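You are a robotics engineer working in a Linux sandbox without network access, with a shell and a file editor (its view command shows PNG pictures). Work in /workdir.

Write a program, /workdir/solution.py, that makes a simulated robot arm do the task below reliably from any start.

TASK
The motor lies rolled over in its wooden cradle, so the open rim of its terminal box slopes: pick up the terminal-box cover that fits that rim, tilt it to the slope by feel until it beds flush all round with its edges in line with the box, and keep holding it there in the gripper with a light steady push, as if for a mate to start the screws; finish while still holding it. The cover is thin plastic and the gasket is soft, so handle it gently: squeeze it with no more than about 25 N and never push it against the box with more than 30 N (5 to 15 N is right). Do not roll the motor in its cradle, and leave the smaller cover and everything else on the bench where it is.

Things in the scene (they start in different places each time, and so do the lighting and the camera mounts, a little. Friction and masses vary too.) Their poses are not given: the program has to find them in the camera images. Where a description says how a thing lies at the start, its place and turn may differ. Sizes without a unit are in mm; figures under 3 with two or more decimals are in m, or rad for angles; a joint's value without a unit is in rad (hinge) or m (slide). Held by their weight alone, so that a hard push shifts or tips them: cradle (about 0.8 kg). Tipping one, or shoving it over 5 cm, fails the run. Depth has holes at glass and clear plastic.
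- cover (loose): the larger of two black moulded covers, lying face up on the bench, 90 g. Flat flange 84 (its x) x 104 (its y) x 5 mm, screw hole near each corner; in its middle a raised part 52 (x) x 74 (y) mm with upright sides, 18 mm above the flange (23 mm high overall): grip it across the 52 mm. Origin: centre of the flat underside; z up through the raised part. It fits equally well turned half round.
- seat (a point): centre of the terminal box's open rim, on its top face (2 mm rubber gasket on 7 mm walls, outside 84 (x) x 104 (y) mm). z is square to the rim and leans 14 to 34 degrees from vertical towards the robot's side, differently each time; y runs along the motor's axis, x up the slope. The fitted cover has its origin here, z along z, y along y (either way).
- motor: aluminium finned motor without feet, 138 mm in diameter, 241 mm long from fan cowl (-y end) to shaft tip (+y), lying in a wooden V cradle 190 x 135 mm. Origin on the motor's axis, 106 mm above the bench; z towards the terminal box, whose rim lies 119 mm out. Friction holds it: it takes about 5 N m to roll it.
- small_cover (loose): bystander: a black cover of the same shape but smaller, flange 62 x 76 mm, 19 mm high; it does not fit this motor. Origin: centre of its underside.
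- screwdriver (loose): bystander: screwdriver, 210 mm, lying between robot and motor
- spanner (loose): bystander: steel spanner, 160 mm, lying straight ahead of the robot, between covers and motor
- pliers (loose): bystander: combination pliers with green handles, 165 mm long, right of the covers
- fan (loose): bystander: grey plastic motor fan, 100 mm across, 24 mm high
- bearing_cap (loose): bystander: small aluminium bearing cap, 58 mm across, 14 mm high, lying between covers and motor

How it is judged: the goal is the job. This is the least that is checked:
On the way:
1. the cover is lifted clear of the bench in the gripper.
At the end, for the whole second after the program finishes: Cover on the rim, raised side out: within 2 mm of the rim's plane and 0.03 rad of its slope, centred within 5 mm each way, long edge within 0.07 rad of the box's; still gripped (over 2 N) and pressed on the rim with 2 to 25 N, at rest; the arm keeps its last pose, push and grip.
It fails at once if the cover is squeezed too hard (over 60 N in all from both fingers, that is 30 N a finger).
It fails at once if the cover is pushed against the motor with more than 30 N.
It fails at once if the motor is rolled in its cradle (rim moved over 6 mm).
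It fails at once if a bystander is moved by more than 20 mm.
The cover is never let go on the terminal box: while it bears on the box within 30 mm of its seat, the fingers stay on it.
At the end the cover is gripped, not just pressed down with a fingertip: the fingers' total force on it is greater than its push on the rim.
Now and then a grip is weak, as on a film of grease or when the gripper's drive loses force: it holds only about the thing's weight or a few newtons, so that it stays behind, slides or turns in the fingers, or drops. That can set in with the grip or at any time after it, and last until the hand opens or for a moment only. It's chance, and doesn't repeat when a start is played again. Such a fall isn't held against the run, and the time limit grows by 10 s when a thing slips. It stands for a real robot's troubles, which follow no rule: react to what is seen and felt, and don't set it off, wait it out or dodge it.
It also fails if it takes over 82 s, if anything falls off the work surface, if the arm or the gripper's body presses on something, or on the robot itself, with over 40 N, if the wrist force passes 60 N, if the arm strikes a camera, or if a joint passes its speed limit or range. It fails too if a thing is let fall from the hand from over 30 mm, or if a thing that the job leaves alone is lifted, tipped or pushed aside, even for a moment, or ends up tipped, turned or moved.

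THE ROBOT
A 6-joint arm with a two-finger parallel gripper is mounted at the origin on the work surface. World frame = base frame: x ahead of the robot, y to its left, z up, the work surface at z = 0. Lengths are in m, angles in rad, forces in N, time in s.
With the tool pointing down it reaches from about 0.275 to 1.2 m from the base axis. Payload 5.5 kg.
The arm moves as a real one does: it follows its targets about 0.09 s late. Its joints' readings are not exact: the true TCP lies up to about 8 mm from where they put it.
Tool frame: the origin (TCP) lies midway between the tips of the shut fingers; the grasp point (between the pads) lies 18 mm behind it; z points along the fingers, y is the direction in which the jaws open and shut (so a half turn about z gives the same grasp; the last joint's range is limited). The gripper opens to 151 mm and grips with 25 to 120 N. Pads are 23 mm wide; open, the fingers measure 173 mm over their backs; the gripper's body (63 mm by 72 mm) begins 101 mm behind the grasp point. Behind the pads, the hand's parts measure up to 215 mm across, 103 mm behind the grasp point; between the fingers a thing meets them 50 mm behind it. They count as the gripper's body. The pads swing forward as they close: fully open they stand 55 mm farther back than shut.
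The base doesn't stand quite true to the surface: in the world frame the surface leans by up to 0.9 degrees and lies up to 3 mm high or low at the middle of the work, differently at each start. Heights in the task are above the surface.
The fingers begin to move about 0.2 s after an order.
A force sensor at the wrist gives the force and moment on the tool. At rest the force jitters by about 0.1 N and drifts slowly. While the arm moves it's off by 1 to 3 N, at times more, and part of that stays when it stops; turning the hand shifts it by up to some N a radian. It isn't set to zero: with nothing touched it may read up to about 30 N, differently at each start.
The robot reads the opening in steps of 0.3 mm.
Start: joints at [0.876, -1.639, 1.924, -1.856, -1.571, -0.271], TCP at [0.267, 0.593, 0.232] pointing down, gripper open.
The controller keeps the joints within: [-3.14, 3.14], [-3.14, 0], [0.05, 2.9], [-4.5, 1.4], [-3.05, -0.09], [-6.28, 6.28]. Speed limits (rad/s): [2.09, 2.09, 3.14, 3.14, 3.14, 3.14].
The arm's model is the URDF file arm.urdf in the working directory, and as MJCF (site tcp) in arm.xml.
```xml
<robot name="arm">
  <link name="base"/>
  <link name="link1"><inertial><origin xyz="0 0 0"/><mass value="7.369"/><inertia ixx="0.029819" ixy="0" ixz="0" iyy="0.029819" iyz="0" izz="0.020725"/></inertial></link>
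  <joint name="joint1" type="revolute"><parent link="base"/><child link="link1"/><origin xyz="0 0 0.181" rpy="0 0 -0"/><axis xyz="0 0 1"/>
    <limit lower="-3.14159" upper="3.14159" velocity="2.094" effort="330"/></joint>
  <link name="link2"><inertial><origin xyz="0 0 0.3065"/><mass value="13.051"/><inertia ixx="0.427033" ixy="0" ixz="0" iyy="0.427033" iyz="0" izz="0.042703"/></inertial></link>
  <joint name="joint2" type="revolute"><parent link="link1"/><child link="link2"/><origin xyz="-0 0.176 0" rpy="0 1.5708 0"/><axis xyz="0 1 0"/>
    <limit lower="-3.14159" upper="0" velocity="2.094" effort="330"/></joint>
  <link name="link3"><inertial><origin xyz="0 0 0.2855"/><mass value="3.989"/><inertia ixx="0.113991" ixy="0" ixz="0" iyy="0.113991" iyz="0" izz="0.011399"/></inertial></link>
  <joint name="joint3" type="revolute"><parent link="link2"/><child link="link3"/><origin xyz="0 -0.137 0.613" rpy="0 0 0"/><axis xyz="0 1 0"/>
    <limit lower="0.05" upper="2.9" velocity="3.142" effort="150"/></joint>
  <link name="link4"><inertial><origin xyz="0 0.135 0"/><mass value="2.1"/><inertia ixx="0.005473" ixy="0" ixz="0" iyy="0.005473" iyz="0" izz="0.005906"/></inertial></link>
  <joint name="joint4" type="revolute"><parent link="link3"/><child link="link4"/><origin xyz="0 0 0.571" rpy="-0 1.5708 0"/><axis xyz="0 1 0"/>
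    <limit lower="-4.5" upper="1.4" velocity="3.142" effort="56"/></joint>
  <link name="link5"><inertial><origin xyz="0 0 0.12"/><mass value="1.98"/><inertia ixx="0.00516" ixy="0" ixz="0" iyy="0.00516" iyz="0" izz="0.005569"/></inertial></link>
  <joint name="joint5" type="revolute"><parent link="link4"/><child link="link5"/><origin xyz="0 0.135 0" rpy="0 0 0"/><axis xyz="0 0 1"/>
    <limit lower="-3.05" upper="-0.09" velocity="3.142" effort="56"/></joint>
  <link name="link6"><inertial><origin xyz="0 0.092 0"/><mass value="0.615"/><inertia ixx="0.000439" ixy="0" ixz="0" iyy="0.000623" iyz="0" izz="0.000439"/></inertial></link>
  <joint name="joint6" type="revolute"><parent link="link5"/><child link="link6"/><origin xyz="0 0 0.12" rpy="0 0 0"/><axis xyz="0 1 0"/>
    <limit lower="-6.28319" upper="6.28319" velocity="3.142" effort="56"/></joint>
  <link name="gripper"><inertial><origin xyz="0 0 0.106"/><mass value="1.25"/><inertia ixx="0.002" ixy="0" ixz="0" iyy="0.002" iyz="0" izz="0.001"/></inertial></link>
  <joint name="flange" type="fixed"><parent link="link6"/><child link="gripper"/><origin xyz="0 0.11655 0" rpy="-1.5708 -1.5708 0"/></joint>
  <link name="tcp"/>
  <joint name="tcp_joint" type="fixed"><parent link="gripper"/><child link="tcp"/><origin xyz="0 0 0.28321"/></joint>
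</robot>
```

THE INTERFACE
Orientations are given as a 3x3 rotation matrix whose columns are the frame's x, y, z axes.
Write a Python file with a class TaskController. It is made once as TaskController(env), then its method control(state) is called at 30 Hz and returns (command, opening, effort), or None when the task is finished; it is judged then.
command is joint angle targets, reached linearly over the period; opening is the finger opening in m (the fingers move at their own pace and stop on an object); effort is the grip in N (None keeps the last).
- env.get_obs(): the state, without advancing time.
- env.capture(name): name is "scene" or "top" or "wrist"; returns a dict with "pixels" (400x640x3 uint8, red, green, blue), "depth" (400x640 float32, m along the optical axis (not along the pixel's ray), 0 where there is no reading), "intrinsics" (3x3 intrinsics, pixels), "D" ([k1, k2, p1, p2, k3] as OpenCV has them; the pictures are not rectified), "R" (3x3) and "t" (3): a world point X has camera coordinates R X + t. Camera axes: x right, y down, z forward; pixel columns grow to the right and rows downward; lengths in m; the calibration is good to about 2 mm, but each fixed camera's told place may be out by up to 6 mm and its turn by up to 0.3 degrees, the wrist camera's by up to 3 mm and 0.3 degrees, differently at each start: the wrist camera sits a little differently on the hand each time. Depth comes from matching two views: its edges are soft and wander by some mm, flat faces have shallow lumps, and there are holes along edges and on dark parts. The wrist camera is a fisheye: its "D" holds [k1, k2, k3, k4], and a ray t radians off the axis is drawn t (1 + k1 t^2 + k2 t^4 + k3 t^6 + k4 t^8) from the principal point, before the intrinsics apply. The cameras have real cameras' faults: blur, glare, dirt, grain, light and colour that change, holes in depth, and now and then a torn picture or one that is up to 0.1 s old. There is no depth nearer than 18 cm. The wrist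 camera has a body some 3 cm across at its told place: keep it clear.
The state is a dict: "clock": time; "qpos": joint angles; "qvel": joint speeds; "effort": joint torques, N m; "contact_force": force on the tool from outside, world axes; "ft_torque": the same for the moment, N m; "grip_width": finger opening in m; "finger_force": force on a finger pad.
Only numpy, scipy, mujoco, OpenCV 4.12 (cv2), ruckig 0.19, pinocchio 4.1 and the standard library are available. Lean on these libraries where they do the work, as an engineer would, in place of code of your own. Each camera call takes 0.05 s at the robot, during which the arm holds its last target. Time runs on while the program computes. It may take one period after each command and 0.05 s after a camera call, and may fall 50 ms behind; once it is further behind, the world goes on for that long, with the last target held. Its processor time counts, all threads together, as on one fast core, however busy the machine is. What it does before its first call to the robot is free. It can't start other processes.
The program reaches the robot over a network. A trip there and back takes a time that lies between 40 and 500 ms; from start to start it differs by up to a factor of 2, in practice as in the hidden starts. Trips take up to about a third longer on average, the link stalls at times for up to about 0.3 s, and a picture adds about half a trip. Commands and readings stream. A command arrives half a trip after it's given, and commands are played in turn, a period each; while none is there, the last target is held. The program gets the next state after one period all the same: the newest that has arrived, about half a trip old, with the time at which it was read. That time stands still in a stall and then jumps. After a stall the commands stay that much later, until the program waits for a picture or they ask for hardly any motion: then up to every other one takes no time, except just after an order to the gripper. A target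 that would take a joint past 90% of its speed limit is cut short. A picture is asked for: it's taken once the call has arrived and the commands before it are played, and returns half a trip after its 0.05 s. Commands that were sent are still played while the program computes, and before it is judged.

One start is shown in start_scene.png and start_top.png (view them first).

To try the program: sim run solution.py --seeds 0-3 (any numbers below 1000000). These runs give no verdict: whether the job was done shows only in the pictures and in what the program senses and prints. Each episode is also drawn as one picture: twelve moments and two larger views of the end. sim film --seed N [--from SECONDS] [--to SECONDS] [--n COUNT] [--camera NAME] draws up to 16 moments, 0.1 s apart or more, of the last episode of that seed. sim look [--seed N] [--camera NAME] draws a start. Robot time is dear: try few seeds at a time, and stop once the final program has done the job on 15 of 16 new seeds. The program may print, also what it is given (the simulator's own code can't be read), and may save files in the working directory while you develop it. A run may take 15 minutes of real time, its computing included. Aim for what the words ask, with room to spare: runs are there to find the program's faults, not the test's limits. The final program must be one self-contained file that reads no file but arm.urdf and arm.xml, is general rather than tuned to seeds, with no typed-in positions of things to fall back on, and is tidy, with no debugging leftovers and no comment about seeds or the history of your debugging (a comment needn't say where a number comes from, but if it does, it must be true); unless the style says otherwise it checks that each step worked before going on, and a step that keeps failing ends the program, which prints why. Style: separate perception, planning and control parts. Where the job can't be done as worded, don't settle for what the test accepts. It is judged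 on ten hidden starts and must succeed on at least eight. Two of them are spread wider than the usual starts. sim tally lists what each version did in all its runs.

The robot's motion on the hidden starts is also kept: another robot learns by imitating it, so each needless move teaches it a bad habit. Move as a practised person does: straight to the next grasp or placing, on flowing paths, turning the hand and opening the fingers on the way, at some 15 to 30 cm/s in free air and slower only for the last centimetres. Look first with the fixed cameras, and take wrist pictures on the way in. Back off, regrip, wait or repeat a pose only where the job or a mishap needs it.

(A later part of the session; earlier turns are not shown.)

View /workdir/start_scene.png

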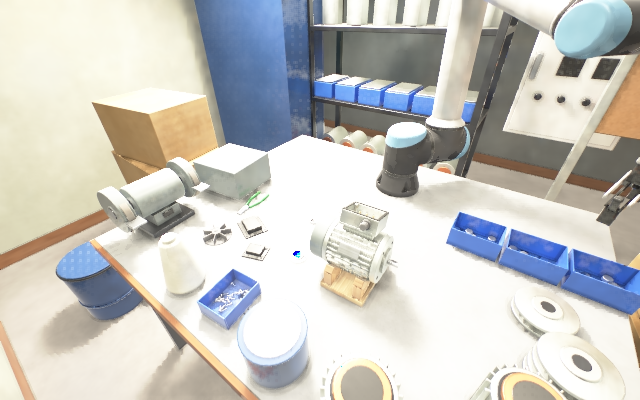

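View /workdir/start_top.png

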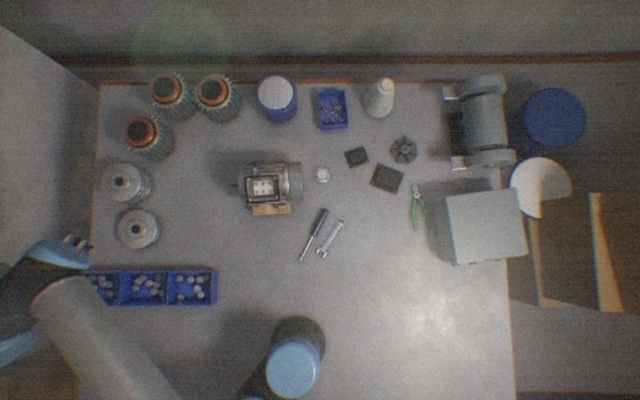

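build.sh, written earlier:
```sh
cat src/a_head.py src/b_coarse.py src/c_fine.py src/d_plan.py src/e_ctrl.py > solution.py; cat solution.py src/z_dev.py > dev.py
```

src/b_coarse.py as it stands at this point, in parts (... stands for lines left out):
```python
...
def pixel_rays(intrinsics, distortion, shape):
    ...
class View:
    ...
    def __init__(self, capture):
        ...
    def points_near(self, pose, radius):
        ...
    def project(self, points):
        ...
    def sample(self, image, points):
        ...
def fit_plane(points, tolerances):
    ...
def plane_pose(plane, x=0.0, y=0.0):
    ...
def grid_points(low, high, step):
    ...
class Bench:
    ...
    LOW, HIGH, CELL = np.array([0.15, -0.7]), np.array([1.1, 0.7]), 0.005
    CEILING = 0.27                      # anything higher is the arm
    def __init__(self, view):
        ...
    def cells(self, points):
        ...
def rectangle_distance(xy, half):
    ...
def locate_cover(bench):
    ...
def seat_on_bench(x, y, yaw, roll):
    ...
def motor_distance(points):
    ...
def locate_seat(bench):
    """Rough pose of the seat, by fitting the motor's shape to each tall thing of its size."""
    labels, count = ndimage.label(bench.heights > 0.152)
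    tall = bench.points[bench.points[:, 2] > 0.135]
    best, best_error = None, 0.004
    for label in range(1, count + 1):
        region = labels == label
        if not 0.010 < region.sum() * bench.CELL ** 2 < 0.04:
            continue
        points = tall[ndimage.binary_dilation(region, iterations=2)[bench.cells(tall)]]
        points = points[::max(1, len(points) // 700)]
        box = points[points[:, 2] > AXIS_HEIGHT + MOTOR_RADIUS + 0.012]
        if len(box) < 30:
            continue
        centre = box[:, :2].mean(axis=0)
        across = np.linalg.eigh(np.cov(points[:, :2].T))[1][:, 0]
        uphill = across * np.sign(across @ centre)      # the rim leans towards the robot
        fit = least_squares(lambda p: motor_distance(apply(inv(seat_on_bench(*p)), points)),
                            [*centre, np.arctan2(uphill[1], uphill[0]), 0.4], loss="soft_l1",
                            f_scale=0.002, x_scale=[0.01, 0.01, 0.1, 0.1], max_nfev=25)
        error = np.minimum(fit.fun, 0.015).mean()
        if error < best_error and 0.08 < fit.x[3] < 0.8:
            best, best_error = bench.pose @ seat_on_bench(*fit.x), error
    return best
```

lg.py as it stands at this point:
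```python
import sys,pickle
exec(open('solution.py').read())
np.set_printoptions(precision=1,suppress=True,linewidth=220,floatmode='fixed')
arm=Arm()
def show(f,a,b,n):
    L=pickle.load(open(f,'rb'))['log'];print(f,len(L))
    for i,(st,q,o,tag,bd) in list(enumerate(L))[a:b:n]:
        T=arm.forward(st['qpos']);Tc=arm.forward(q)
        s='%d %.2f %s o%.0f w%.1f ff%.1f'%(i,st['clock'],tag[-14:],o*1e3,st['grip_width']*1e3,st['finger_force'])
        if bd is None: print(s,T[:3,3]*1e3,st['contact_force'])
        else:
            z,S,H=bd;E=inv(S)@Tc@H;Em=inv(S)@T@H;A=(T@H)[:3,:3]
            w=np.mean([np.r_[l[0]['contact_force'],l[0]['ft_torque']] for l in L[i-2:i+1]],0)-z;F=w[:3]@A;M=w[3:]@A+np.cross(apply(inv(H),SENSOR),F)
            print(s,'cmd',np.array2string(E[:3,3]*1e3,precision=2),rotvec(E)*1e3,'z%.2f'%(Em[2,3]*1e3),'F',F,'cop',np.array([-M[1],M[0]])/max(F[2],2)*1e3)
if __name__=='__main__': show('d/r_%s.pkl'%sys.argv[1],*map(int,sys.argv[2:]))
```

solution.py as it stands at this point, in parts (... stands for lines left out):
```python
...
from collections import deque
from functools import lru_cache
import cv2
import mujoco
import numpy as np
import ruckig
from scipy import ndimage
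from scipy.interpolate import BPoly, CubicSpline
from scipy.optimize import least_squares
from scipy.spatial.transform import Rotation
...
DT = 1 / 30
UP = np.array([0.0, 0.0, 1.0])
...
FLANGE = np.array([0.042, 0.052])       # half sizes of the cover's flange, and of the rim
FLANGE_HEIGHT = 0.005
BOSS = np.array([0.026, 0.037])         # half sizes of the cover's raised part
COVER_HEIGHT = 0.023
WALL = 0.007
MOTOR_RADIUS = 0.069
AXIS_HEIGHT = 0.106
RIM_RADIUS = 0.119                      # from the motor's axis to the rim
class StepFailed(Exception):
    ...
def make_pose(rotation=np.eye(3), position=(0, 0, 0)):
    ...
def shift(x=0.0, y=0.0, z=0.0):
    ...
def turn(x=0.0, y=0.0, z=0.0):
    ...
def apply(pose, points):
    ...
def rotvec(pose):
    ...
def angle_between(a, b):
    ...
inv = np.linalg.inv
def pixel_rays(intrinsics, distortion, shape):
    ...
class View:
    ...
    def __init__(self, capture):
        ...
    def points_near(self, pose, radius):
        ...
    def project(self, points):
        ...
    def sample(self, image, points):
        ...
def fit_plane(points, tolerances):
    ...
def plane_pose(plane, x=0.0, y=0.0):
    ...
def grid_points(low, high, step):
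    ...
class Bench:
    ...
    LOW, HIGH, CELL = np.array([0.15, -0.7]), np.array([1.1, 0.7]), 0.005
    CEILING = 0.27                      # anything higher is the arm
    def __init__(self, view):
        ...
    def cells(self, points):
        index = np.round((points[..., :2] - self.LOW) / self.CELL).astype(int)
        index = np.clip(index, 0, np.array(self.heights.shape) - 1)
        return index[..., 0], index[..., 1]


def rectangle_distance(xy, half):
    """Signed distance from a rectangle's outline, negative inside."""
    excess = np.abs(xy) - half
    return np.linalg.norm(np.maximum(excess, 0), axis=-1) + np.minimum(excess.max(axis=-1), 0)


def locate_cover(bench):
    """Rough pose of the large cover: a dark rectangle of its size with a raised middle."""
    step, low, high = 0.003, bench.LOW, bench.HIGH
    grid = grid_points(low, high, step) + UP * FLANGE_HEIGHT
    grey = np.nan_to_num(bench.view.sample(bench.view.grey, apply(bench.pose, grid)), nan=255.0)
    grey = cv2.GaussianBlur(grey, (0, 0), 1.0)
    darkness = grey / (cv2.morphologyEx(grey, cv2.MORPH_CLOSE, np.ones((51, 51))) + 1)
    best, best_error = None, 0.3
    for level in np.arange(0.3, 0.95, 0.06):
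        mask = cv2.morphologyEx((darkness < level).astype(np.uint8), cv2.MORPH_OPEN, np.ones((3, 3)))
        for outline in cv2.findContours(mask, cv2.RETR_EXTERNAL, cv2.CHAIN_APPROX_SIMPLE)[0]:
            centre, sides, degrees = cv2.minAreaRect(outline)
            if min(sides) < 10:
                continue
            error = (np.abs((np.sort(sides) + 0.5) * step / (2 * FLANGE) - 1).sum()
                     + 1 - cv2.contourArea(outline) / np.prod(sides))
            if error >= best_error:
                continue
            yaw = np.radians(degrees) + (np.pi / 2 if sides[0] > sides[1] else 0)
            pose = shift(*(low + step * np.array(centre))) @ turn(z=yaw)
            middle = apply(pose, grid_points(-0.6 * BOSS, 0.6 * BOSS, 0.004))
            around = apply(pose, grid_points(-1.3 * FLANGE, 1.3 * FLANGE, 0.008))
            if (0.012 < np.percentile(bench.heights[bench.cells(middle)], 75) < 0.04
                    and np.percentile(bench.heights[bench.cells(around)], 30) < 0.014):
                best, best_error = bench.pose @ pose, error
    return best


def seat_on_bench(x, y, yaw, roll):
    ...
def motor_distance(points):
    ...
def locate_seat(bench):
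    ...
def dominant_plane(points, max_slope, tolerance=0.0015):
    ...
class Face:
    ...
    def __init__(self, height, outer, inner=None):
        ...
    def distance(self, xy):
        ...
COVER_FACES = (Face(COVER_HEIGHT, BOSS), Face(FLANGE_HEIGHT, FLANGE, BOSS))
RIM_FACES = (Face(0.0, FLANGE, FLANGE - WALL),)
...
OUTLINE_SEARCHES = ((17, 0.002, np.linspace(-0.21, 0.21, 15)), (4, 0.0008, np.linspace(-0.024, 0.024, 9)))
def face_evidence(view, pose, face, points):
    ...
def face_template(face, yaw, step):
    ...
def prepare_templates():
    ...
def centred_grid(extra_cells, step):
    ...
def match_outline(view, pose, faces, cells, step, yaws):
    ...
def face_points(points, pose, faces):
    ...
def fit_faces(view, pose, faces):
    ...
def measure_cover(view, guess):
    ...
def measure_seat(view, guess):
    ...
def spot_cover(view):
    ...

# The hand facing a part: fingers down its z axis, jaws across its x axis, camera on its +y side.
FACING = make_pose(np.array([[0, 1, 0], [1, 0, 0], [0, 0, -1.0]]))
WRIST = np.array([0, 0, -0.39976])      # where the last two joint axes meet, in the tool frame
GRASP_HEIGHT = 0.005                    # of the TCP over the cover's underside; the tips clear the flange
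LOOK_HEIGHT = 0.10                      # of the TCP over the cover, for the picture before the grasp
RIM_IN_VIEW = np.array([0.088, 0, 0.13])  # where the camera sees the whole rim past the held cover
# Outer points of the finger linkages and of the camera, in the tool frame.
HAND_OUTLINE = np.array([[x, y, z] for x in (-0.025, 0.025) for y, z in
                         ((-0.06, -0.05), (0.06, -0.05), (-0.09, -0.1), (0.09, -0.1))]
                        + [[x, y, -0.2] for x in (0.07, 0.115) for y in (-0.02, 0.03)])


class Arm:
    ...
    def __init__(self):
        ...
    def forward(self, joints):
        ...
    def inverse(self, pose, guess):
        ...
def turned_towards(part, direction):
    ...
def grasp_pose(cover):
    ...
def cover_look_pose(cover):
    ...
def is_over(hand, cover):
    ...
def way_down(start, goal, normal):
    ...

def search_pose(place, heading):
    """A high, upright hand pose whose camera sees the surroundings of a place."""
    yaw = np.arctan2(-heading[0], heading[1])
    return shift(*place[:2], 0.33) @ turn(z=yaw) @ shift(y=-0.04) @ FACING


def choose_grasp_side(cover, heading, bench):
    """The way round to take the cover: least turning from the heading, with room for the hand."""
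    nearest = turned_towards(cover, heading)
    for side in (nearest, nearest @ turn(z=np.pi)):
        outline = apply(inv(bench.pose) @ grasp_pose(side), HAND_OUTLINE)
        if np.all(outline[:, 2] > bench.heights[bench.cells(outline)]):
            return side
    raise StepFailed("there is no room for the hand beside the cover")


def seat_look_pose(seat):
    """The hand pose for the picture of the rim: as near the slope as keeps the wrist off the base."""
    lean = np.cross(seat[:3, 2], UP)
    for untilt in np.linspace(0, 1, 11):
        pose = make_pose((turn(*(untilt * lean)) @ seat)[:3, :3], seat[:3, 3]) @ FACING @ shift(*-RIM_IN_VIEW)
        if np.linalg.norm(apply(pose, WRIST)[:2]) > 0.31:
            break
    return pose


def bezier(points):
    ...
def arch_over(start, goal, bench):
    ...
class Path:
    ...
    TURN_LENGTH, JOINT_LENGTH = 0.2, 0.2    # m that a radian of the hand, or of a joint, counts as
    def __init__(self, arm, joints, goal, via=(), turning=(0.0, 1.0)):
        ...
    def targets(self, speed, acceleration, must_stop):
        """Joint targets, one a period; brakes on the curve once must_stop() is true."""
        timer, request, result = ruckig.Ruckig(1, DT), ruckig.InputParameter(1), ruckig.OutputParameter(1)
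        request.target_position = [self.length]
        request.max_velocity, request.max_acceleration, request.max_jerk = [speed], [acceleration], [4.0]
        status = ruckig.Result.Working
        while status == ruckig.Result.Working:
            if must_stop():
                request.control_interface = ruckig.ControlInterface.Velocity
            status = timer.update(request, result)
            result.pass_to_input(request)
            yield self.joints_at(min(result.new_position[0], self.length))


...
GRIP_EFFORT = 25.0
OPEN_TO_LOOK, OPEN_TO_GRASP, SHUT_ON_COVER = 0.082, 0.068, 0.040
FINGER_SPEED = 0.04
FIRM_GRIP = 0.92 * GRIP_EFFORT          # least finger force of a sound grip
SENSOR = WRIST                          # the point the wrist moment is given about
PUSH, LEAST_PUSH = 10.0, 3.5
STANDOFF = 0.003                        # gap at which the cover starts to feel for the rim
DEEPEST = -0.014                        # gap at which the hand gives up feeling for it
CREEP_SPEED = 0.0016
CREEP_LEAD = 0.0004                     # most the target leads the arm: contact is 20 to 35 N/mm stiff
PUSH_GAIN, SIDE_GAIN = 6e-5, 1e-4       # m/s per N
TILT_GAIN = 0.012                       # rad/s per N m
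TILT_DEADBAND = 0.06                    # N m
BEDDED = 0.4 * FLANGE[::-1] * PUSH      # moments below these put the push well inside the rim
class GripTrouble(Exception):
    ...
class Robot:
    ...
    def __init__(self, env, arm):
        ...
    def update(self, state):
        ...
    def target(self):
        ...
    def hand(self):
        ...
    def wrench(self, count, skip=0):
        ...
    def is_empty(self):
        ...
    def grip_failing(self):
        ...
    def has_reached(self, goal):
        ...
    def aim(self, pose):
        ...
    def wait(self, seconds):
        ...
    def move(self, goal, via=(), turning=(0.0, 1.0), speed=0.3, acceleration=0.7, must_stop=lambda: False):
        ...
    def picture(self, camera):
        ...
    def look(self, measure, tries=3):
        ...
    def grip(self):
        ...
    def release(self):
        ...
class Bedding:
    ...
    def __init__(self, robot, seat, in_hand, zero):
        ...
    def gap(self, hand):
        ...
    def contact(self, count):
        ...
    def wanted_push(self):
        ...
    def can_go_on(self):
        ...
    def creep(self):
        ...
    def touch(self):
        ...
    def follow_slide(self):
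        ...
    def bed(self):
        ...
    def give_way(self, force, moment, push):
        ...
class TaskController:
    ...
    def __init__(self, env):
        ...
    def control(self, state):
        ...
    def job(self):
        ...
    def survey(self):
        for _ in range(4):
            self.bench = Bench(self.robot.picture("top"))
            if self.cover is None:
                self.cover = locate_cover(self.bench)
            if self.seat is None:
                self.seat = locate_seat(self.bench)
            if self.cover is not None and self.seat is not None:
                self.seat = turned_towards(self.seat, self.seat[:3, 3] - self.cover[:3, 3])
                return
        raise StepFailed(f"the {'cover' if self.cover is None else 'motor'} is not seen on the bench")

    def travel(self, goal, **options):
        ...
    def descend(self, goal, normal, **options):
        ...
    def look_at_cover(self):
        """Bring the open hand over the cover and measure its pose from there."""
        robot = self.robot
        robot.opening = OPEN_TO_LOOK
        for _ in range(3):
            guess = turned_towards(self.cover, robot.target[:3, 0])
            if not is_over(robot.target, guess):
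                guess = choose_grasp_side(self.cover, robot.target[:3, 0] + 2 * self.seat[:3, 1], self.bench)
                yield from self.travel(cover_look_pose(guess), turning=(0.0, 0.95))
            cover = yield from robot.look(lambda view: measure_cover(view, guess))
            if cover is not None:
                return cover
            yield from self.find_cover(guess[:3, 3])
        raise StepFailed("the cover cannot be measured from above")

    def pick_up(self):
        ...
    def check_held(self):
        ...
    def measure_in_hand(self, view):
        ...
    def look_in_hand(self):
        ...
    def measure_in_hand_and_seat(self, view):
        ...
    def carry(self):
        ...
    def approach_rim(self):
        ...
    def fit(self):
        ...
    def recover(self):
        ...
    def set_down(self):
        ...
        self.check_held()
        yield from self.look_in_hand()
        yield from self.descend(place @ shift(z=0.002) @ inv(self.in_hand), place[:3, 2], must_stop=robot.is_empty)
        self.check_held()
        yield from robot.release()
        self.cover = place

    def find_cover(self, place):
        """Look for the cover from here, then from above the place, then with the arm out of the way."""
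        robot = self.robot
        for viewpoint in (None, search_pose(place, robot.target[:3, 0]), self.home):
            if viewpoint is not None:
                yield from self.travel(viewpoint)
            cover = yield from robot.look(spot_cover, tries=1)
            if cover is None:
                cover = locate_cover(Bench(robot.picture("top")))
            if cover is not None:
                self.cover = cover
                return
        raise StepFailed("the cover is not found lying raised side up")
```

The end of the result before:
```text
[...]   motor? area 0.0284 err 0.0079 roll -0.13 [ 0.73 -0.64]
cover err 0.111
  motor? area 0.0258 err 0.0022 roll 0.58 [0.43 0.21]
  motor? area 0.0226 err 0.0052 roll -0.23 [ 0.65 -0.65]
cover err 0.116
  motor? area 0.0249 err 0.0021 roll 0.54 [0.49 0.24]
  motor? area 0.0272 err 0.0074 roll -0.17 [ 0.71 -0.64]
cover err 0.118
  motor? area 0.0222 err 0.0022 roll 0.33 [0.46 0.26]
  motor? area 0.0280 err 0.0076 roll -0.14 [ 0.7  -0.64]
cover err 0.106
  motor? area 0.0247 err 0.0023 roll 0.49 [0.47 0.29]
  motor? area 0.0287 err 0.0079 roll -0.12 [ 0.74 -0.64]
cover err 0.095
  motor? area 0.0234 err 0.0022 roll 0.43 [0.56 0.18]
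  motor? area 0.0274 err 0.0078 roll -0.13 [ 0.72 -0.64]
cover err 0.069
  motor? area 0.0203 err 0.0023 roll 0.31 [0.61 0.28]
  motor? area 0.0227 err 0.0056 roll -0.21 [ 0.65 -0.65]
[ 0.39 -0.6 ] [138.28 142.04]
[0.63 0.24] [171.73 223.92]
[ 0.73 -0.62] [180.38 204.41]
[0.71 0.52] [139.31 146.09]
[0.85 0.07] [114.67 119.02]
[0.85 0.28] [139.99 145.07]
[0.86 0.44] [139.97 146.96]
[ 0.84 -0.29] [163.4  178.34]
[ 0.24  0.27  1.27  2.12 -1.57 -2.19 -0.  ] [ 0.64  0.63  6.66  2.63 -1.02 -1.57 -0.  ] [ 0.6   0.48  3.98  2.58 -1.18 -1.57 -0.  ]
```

```bash
cd /workdir; sed -i 's/bench.heights > 0.152/bench.heights > 0.157/; s/if not 0.010 < region/if not 0.009 < region/' src/b_coarse.py; sh build.sh; mv d/r_* d/old
cat > src/z_fault.py <<'E'
_Dev=TaskController
class TaskController(_Dev):
    t0=None;done=False
    def control(s,st):
        tag=s.log[-1][3] if s.log else '';p=s.robot.target[:3,3];n=len(s.log)
        if s.t0 is None:
            gap=(inv(s.seat)@s.robot.target)[2,3] if s.seat is not None else 1
            if eval(WHEN): s.t0=n;print('inject at',st['clock'],p)
        on=s.t0 is not None and not s.done
        if on and KIND!='drop':
            if s.robot.opening>.075 or (KIND=='blip' and n>s.t0+6): s.done=True
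            else: st=dict(st,finger_force=min(st['finger_force'],10.))
        r=super().control(st)
        if r and on and KIND=='drop' and n<s.t0+5: r=(r[0],.058,r[2])
        return r
E
mk(){ (cat dev.py; echo "KIND='$2';WHEN=\"$3\""; cat src/z_fault.py) > f_$1.py; sim run f_$1.py --seeds $4 > f_$1.out 2>&1; }
mk a drop "'carry' in tag and p[1]>-.05" 30-31; mk b drop "'carry.look' in tag" 32-33; mk c weak "'carry' in tag and p[2]>.2" 34; mk d blip "'approach' in tag and gap<.11" 35; mk e weak "'grip' in tag" 36; mk f drop "'approach' in tag and gap<.1" 37; tail -n 30 f_?.out
```

```text
==> f_a.out <==
seed 30: ran (29.11 s, 2.4 s of it while the program computed)
  peaks (forces smoothed over 0.04 s; joint_speed as a share of its limit): {'wrist_N': 5.81, 'joint_speed': 0.4}
  printed:
    inject at 7.1667 [ 0.434 -0.047  0.204]
    Taking the cover again: it slipped out of the fingers.
    Stopped: the cover cannot be measured from above.
    d/r_12706.pkl
seed 31: stopped at 14.82 s: the arm or the gripper's body pressed on something with over 40 N (gripper body on motor_c5) (14.82 s, 0.61 s of it while the program computed)
  peaks (forces smoothed over 0.04 s; joint_speed as a share of its limit): {'wrist_N': 37.23, 'joint_speed': 0.43}
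  printed:
    inject at 8.05 [ 0.497 -0.046  0.228]
    Taking the cover again: it slipped out of the fingers.
seed 30 drawn, picture: /workdir/pics/film_30_30.png
seed 31 drawn, picture: /workdir/pics/film_30_31.png
2 run

==> f_b.out <==
seed 32: ran (33.3 s, 2.83 s of it while the program computed)
  peaks (forces smoothed over 0.04 s; joint_speed as a share of its limit): {'wrist_N': 5.75, 'joint_speed': 0.53}
  printed:
    inject at 8.8417 [0.344 0.255 0.327]
    Taking the cover again: it slipped out of the fingers.
    Stopped: the cover cannot be measured from above.
    d/r_22681.pkl
seed 33: ran (51.26 s, 3.47 s of it while the program computed)
  peaks (forces smoothed over 0.04 s; joint_speed as a share of its limit): {'wrist_N': 6.84, 'joint_speed': 0.42}
  printed:
    inject at 8.7833 [0.507 0.198 0.332]
    Taking the cover again: it slipped out of the fingers.
    Stopped: the cover cannot be measured from above.
    d/r_3739.pkl
seed 32 drawn, picture: /workdir/pics/film_32_32.png
seed 33 drawn, picture: /workdir/pics/film_32_33.png
2 run

==> f_c.out <==
seed 34: ran (22.69 s, 0.6 s of it while the program computed)
  peaks (forces smoothed over 0.04 s; joint_speed as a share of its limit): {'wrist_N': 8.76, 'joint_speed': 0.36}
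  printed:
    inject at 7.3667 [ 0.504 -0.068  0.206]
    Taking the cover again: the grip went weak.
    Holding the cover on the rim: push 8.2 N, finger force 26.9 N, offset [-0.1 -0.1  0.1] mm, turn [-0.006 -0.002 -0.006] rad.
    d/r_79401.pkl
seed 34 drawn, picture: /workdir/pics/film_33_34.png
1 run

==> f_d.out <==
seed 35: ran (20.18 s, 0.53 s of it while the program computed)
  peaks (forces smoothed over 0.04 s; joint_speed as a share of its limit): {'wrist_N': 13.4, 'joint_speed': 0.33}
  printed:
    inject at 10.4167 [0.46  0.168 0.322]
    Holding the cover on the rim: push 10.0 N, finger force 27.1 N, offset [ 0.7 -0.1  0.2] mm, turn [-0.003 -0.002 -0.006] rad.
    d/r_30716.pkl
seed 35 drawn, picture: /workdir/pics/film_34_35.png
1 run

==> f_e.out <==
seed 36: ran (20.39 s, 0.48 s of it while the program computed)
  peaks (forces smoothed over 0.04 s; joint_speed as a share of its limit): {'wrist_N': 11.72, 'joint_speed': 0.32}
  printed:
    inject at 6.1167 [ 0.606 -0.313  0.   ]
    Taking the cover again: the fingers did not close firmly on it.
    Holding the cover on the rim: push 8.0 N, finger force 26.8 N, offset [-0.1  0.8 -0.5] mm, turn [-0.003 -0.001  0.006] rad.
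    d/r_42686.pkl
seed 36 drawn, picture: /workdir/pics/film_35_36.png
1 run

==> f_f.out <==
seed 37: stopped at 11.34 s: the force at the wrist passed 60 N (11.34 s, 0.32 s of it while the program computed)
  peaks (forces smoothed over 0.04 s; joint_speed as a share of its limit): {'wrist_N': 60.55, 'joint_speed': 0.33}
  printed:
    inject at 10.1333 [0.497 0.257 0.298]
    Taking the cover again: it slipped out of the fingers.
seed 37 drawn, picture: /workdir/pics/film_36_37.png
1 run
```

View /workdir/pics/film_30_30.png

View /workdir/pics/film_30_31.png

View /workdir/pics/film_32_32.png

View /workdir/pics/film_32_33.png

View /workdir/pics/film_36_37.png

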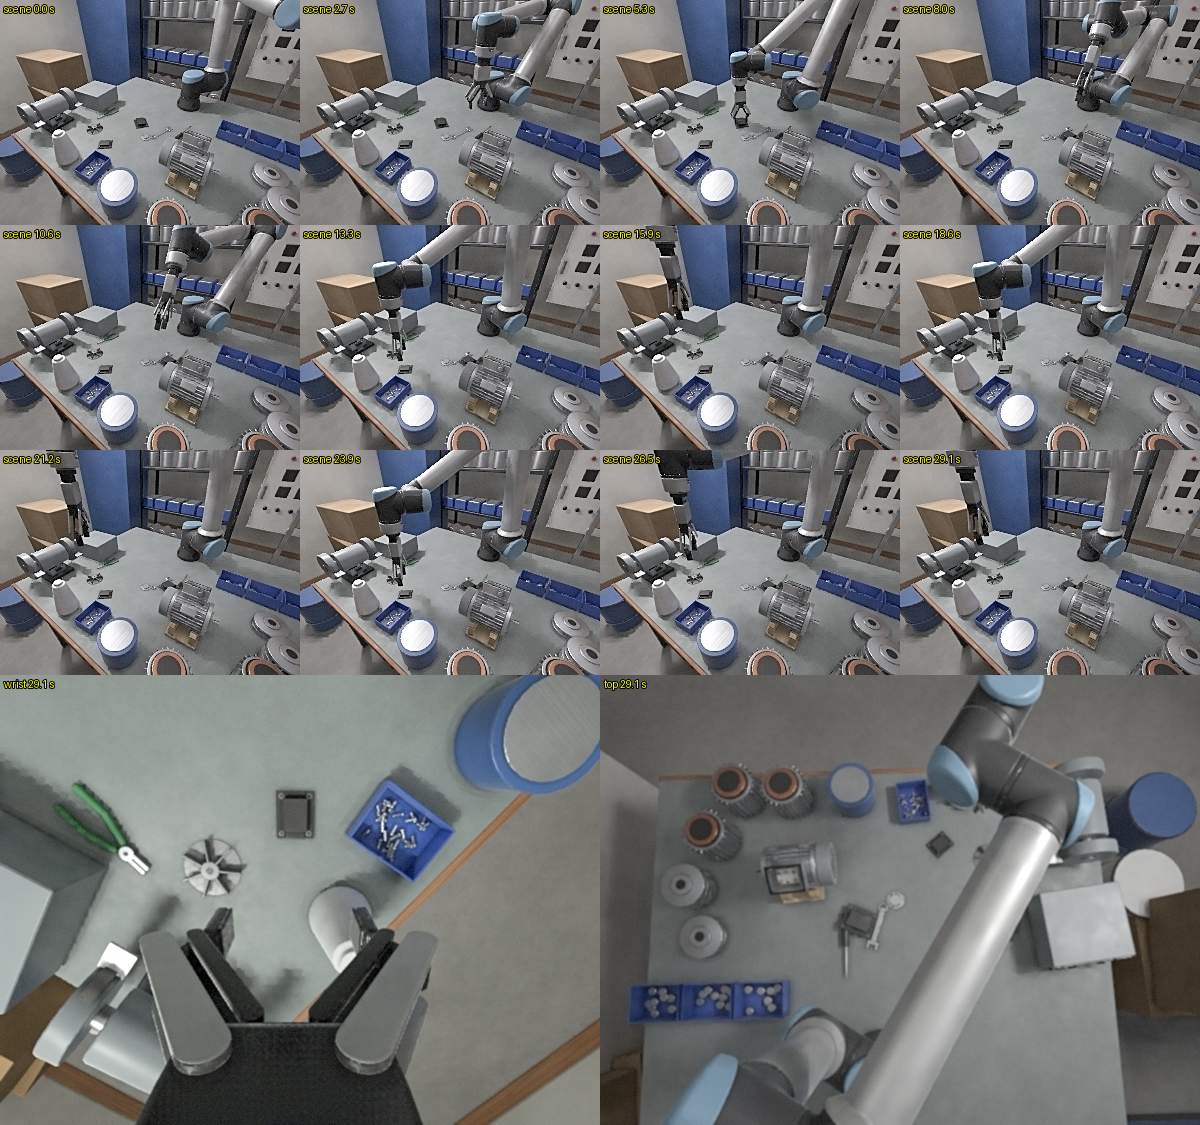

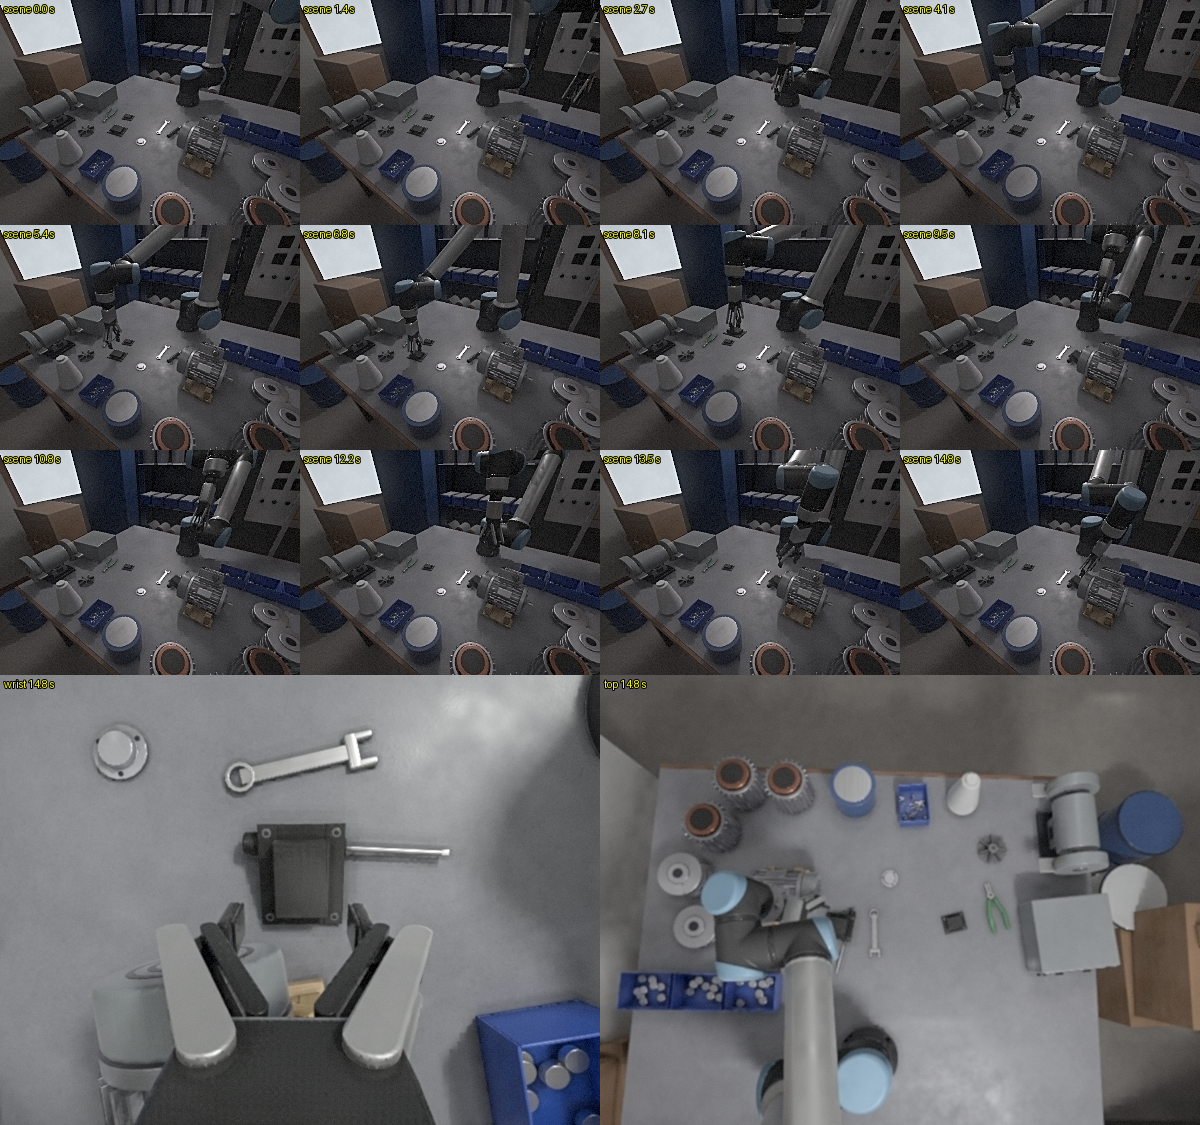

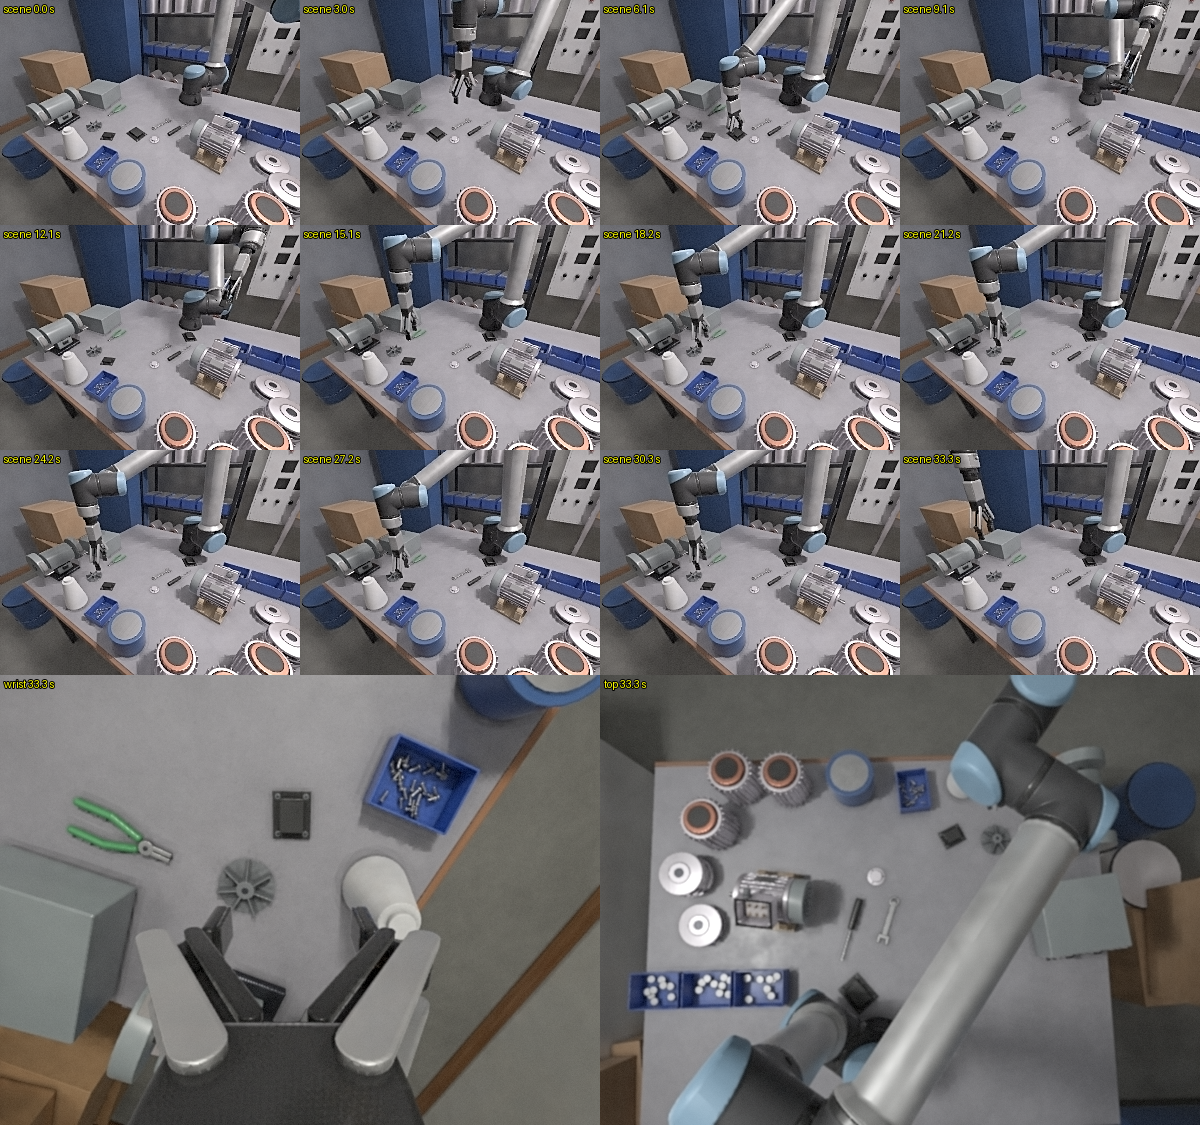

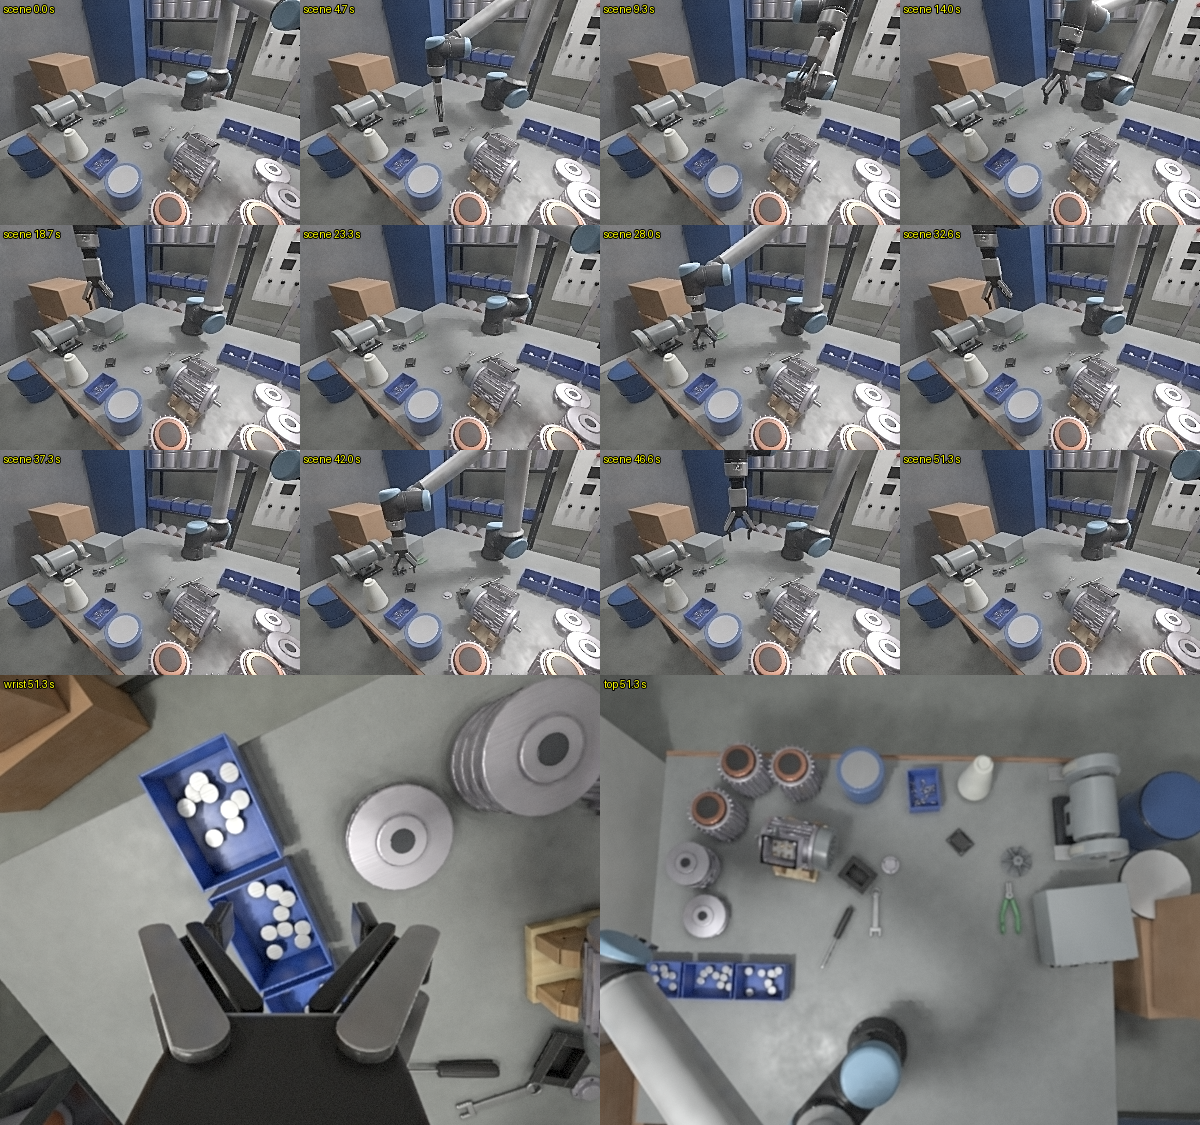

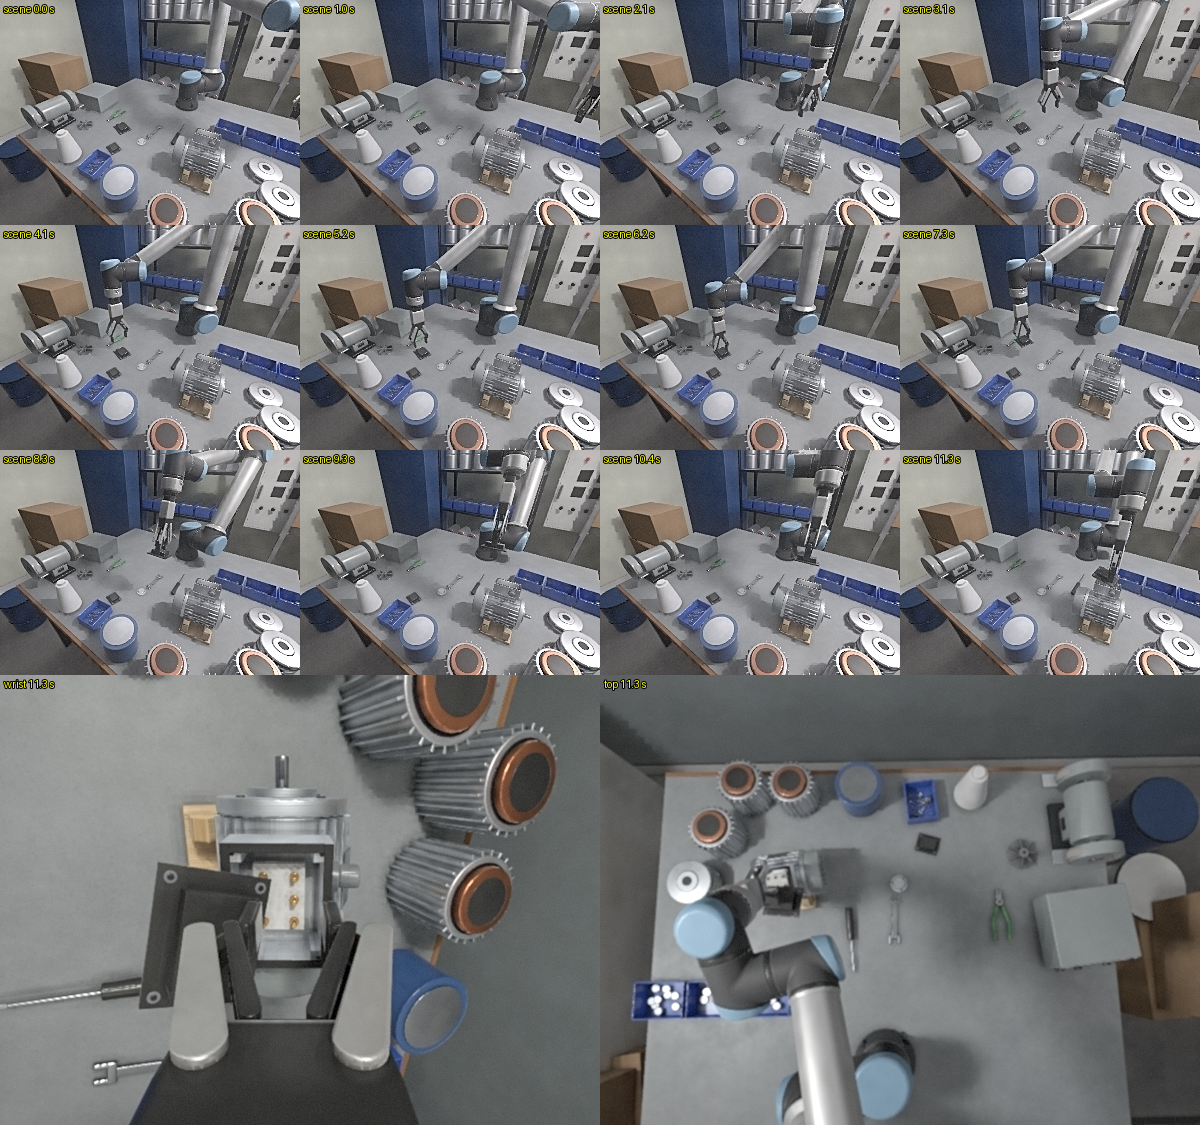

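```bash
cd /workdir; python - <<'E'
s=open('src/b_coarse.py').read()
s=s.replace("best, best_error = None, 0.3\n","best, best_error = None, 0.25\n")
s=s.replace('''        return index[..., 0], index[..., 1]
''','''        return index[..., 0], index[..., 1]

    def remove_cover(self, cover):
        """Take the cover off the map."""
        footprint = grid_points(-FLANGE, FLANGE, self.CELL / 2)
        self.heights[self.cells(apply(inv(self.pose) @ cover, footprint))] = 0

    def newcomer(self, later, hand_height):
        """Where a later map shows a new thing of the cover's size below the hand, or None."""
        risen = (later.heights - self.heights > 0.011) & (later.heights < hand_height - 0.02)
        labels, count = ndimage.label(ndimage.binary_opening(risen, np.ones((5, 5))))
        areas = np.bincount(labels.ravel(), minlength=count + 1) * self.CELL ** 2
        areas[(areas < 0.002) | (areas > 0.013)] = 0
        if not areas.any():
            return None
        return self.LOW + self.CELL * np.array(ndimage.center_of_mass(labels == np.argmax(areas)))
''')
open('src/b_coarse.py','w').write(s)

s=open('src/d_plan.py').read()
a=s.index("# Outer points of the finger");b=s.index("class Arm")
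s=s[:a]+'''# Boxes round the part-open fingers, their linkages, the gripper's body and the camera:
# lowest and highest corner in the tool frame.
HAND_BOXES = np.array([[[-0.015, -0.055, -0.07], [0.015, 0.055, -0.04]],
                       [[-0.025, -0.075, -0.17], [0.025, 0.075, -0.07]],
                       [[-0.04, -0.04, -0.36], [0.04, 0.04, -0.12]],
                       [[0.07, -0.015, -0.24], [0.11, 0.025, -0.205]]])


'''+s[b:]
a=s.index("def choose_grasp_side");b=s.index("def seat_look_pose")
s=s[:a]+'''def hand_is_clear(hand, bench, margin):
    """Whether the hand, widened by the margin, stays above everything on the bench."""
    shares = np.indices((6, 9, 7)).reshape(3, -1).T / [5, 8, 6]
    widen = np.array([margin, margin, 0])
    points = np.vstack([low - widen + shares * (high - low + 2 * widen) for low, high in HAND_BOXES])
    points = apply(inv(bench.pose) @ hand, points)
    return np.all(points[:, 2] > bench.heights[bench.cells(points)])


def choose_grasp_side(cover, heading, bench):
    """The way round to take the cover: least turning from the heading, with room for the hand."""
    nearest = turned_towards(cover, heading)
    for margin in (0.015, 0.0, -0.008):     # the map's edges are only good to about a centimetre
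        for side in (nearest, nearest @ turn(z=np.pi)):
            if all(hand_is_clear(pose(side), bench, margin) for pose in (grasp_pose, cover_look_pose)):
                return side
    raise StepFailed("there is no room for the hand beside the cover")


'''+s[b:]
s=s.replace("""                request.control_interface = ruckig.ControlInterface.Velocity
""","""                request.control_interface = ruckig.ControlInterface.Velocity
                request.max_acceleration, request.max_jerk = [1.3], [12.0]
""")
open('src/d_plan.py','w').write(s)

s=open('src/e_ctrl.py').read()
s=s.replace("""                self.seat = turned_towards(self.seat, self.seat[:3, 3] - self.cover[:3, 3])
""","""                self.seat = turned_towards(self.seat, self.seat[:3, 3] - self.cover[:3, 3])
                self.bench.remove_cover(self.cover)
""")
s=s[:s.index("    def find_cover")]+'''    def find_cover(self, place):
        """Look for the cover from here; then from above where the top camera shows something new,
        or else above the place; then the same with the arm out of that camera's way."""
        robot = self.robot
        self.cover = yield from robot.look(spot_cover, tries=1)
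        for step_aside in (False, True):
            if self.cover is not None:
                return
            if step_aside:
                yield from self.travel(self.home)
            newcomer = self.bench.newcomer(Bench(robot.picture("top")), robot.target[2, 3])
            if newcomer is not None or not step_aside:
                yield from self.travel(search_pose(place if newcomer is None else newcomer, self.seat[:3, 1]))
                self.cover = yield from robot.look(spot_cover, tries=2)
            if newcomer is not None:
                break
        if self.cover is None:
            raise StepFailed("the cover is not found lying raised side up")
'''
s=s.replace("""            if not is_over(robot.target, guess):
""","""            if not (is_over(robot.target, guess) and hand_is_clear(grasp_pose(guess), self.bench, 0.0)):
""")
open('src/e_ctrl.py','w').write(s)
E
sh build.sh; cat > t5.py <<'E'
import pickle,glob,time
exec(open('solution.py').read())
np.set_printoptions(precision=3,suppress=True)
for f in ['12706','22681','3739']:
    K=pickle.load(open('d/r_%s.pkl'%f,'rb'))['caps'];b=Bench(View(K[0]['c']));b.remove_cover(locate_cover(b));print(f)
    for k in K[2:]:
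        v=View(k['c'])
        if k['name']=='top':print(' top',k['T'][:3,3],b.newcomer(Bench(v),k['T'][2,3]))
        else:
            C=spot_cover(v);print(' wrist',k['T'][:3,3],None if C is None else (C[:3,3],C[:3,2]))
for f in sorted(glob.glob('d/g_*'))+sorted(glob.glob('d/old/r_*')):
    d=pickle.load(open(f,'rb'));b=Bench(View(d['caps'][0]['c'] if 'caps' in d else d['top'][0]));C=locate_cover(b);b.remove_cover(C)
    print(''.join(str(int(hand_is_clear(grasp_pose(C@turn(z=a)),b,.015))) for a in(0,np.pi)),locate_seat(b) is not None,end=' ')
E
OMP_NUM_THREADS=1 python t5.py
```

```text
12706
 wrist [0.476 0.138 0.303] None
 top [0.476 0.138 0.303] [0.436 0.055]
 wrist [ 0.683 -0.214  0.097] None
 wrist [ 0.683 -0.214  0.097] None
 wrist [ 0.683 -0.214  0.097] None
 wrist [ 0.683 -0.214  0.097] None
 top [ 0.683 -0.214  0.097] [0.433 0.056]
 wrist [ 0.709 -0.246  0.33 ] None
 top [ 0.709 -0.246  0.33 ] [0.434 0.054]
 wrist [ 0.682 -0.214  0.096] None
 wrist [ 0.682 -0.214  0.096] None
 wrist [ 0.682 -0.214  0.096] None
 wrist [ 0.682 -0.214  0.096] None
 top [ 0.682 -0.214  0.096] [0.434 0.055]
 wrist [ 0.708 -0.245  0.33 ] None
 top [ 0.708 -0.245  0.33 ] [0.433 0.058]
 wrist [ 0.682 -0.214  0.096] None
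 wrist [ 0.682 -0.214  0.096] None
 wrist [ 0.682 -0.214  0.096] None
 wrist [ 0.682 -0.214  0.096] None
 top [ 0.682 -0.214  0.096] [0.434 0.054]
 wrist [ 0.708 -0.245  0.33 ] None
 top [ 0.708 -0.245  0.33 ] [0.434 0.053]
22681
 wrist [0.344 0.255 0.327] (array([0.339, 0.267, 0.317]), array([-0.479,  0.07 ,  0.875]))
 wrist [0.345 0.257 0.326] None
 wrist [0.345 0.257 0.326] None
 wrist [0.345 0.257 0.326] None
 wrist [0.345 0.257 0.326] None
 top [0.345 0.257 0.326] [0.175 0.074]
 wrist [ 0.673 -0.252  0.102] None
 wrist [ 0.673 -0.252  0.102] None
 wrist [ 0.673 -0.252  0.102] None
 wrist [ 0.673 -0.252  0.102] None
 top [ 0.673 -0.252  0.102] [0.396 0.601]
 wrist [ 0.691 -0.288  0.33 ] None
 top [ 0.691 -0.288  0.33 ] [0.386 0.6  ]
 wrist [ 0.679 -0.253  0.102] None
 wrist [ 0.679 -0.253  0.102] None
 wrist [ 0.679 -0.253  0.102] None
 wrist [ 0.679 -0.253  0.102] None
 top [ 0.679 -0.253  0.102] [0.386 0.6  ]
 wrist [ 0.697 -0.288  0.33 ] None
 top [ 0.697 -0.288  0.33 ] [0.386 0.6  ]
 wrist [ 0.679 -0.253  0.102] None
 wrist [ 0.679 -0.253  0.102] None
 wrist [ 0.679 -0.253  0.102] None
 wrist [ 0.679 -0.253  0.102] None
 top [ 0.679 -0.253  0.102] [0.386 0.6  ]
 wrist [ 0.697 -0.289  0.33 ] None
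 top [ 0.697 -0.289  0.33 ] [0.384 0.601]
3739
 wrist [0.507 0.198 0.332] (array([ 0.558,  0.307, -0.015]), array([ 0.035, -0.005,  0.999]))
 wrist [0.508 0.2   0.33 ] None
 wrist [0.508 0.2   0.33 ] None
 wrist [0.508 0.2   0.33 ] None
 wrist [0.508 0.2   0.33 ] None
 top [0.508 0.2   0.33 ] None
 wrist [ 0.664 -0.252  0.101] None
 wrist [ 0.664 -0.252  0.101] None
 wrist [ 0.664 -0.252  0.101] None
 wrist [ 0.664 -0.252  0.101] None
 top [ 0.664 -0.252  0.101] None
 wrist [ 0.634 -0.281  0.33 ] None
 top [ 0.634 -0.281  0.33 ] [0.189 0.163]
 wrist [0.267 0.592 0.232] None
 top [0.267 0.592 0.232] None
 wrist [ 0.666 -0.256  0.101] None
 wrist [ 0.666 -0.256  0.101] None
 wrist [ 0.666 -0.256  0.101] None
 wrist [ 0.666 -0.256  0.101] None
 top [ 0.666 -0.256  0.101] None
 wrist [ 0.636 -0.284  0.33 ] None
 top [ 0.636 -0.284  0.33 ] [0.188 0.162]
 wrist [0.267 0.592 0.232] None
 top [0.267 0.592 0.232] None
 wrist [ 0.666 -0.256  0.101] None
 wrist [ 0.666 -0.256  0.101] None
 wrist [ 0.666 -0.256  0.101] None
 wrist [ 0.666 -0.256  0.101] None
 top [ 0.666 -0.256  0.101] None
 wrist [ 0.636 -0.284  0.33 ] None
 top [ 0.636 -0.284  0.33 ] [0.188 0.163]
 wrist [0.267 0.592 0.232] None
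 top [0.267 0.592 0.232] None
11 True 11 True 11 True 11 True 11 True 11 True 11 True 11 True 11 True 11 True 11 True 11 True 11 True 11 True 11 True 11 True 11 True 11 True 11 True 11 True 11 True 11 True 11 True 11 True
```

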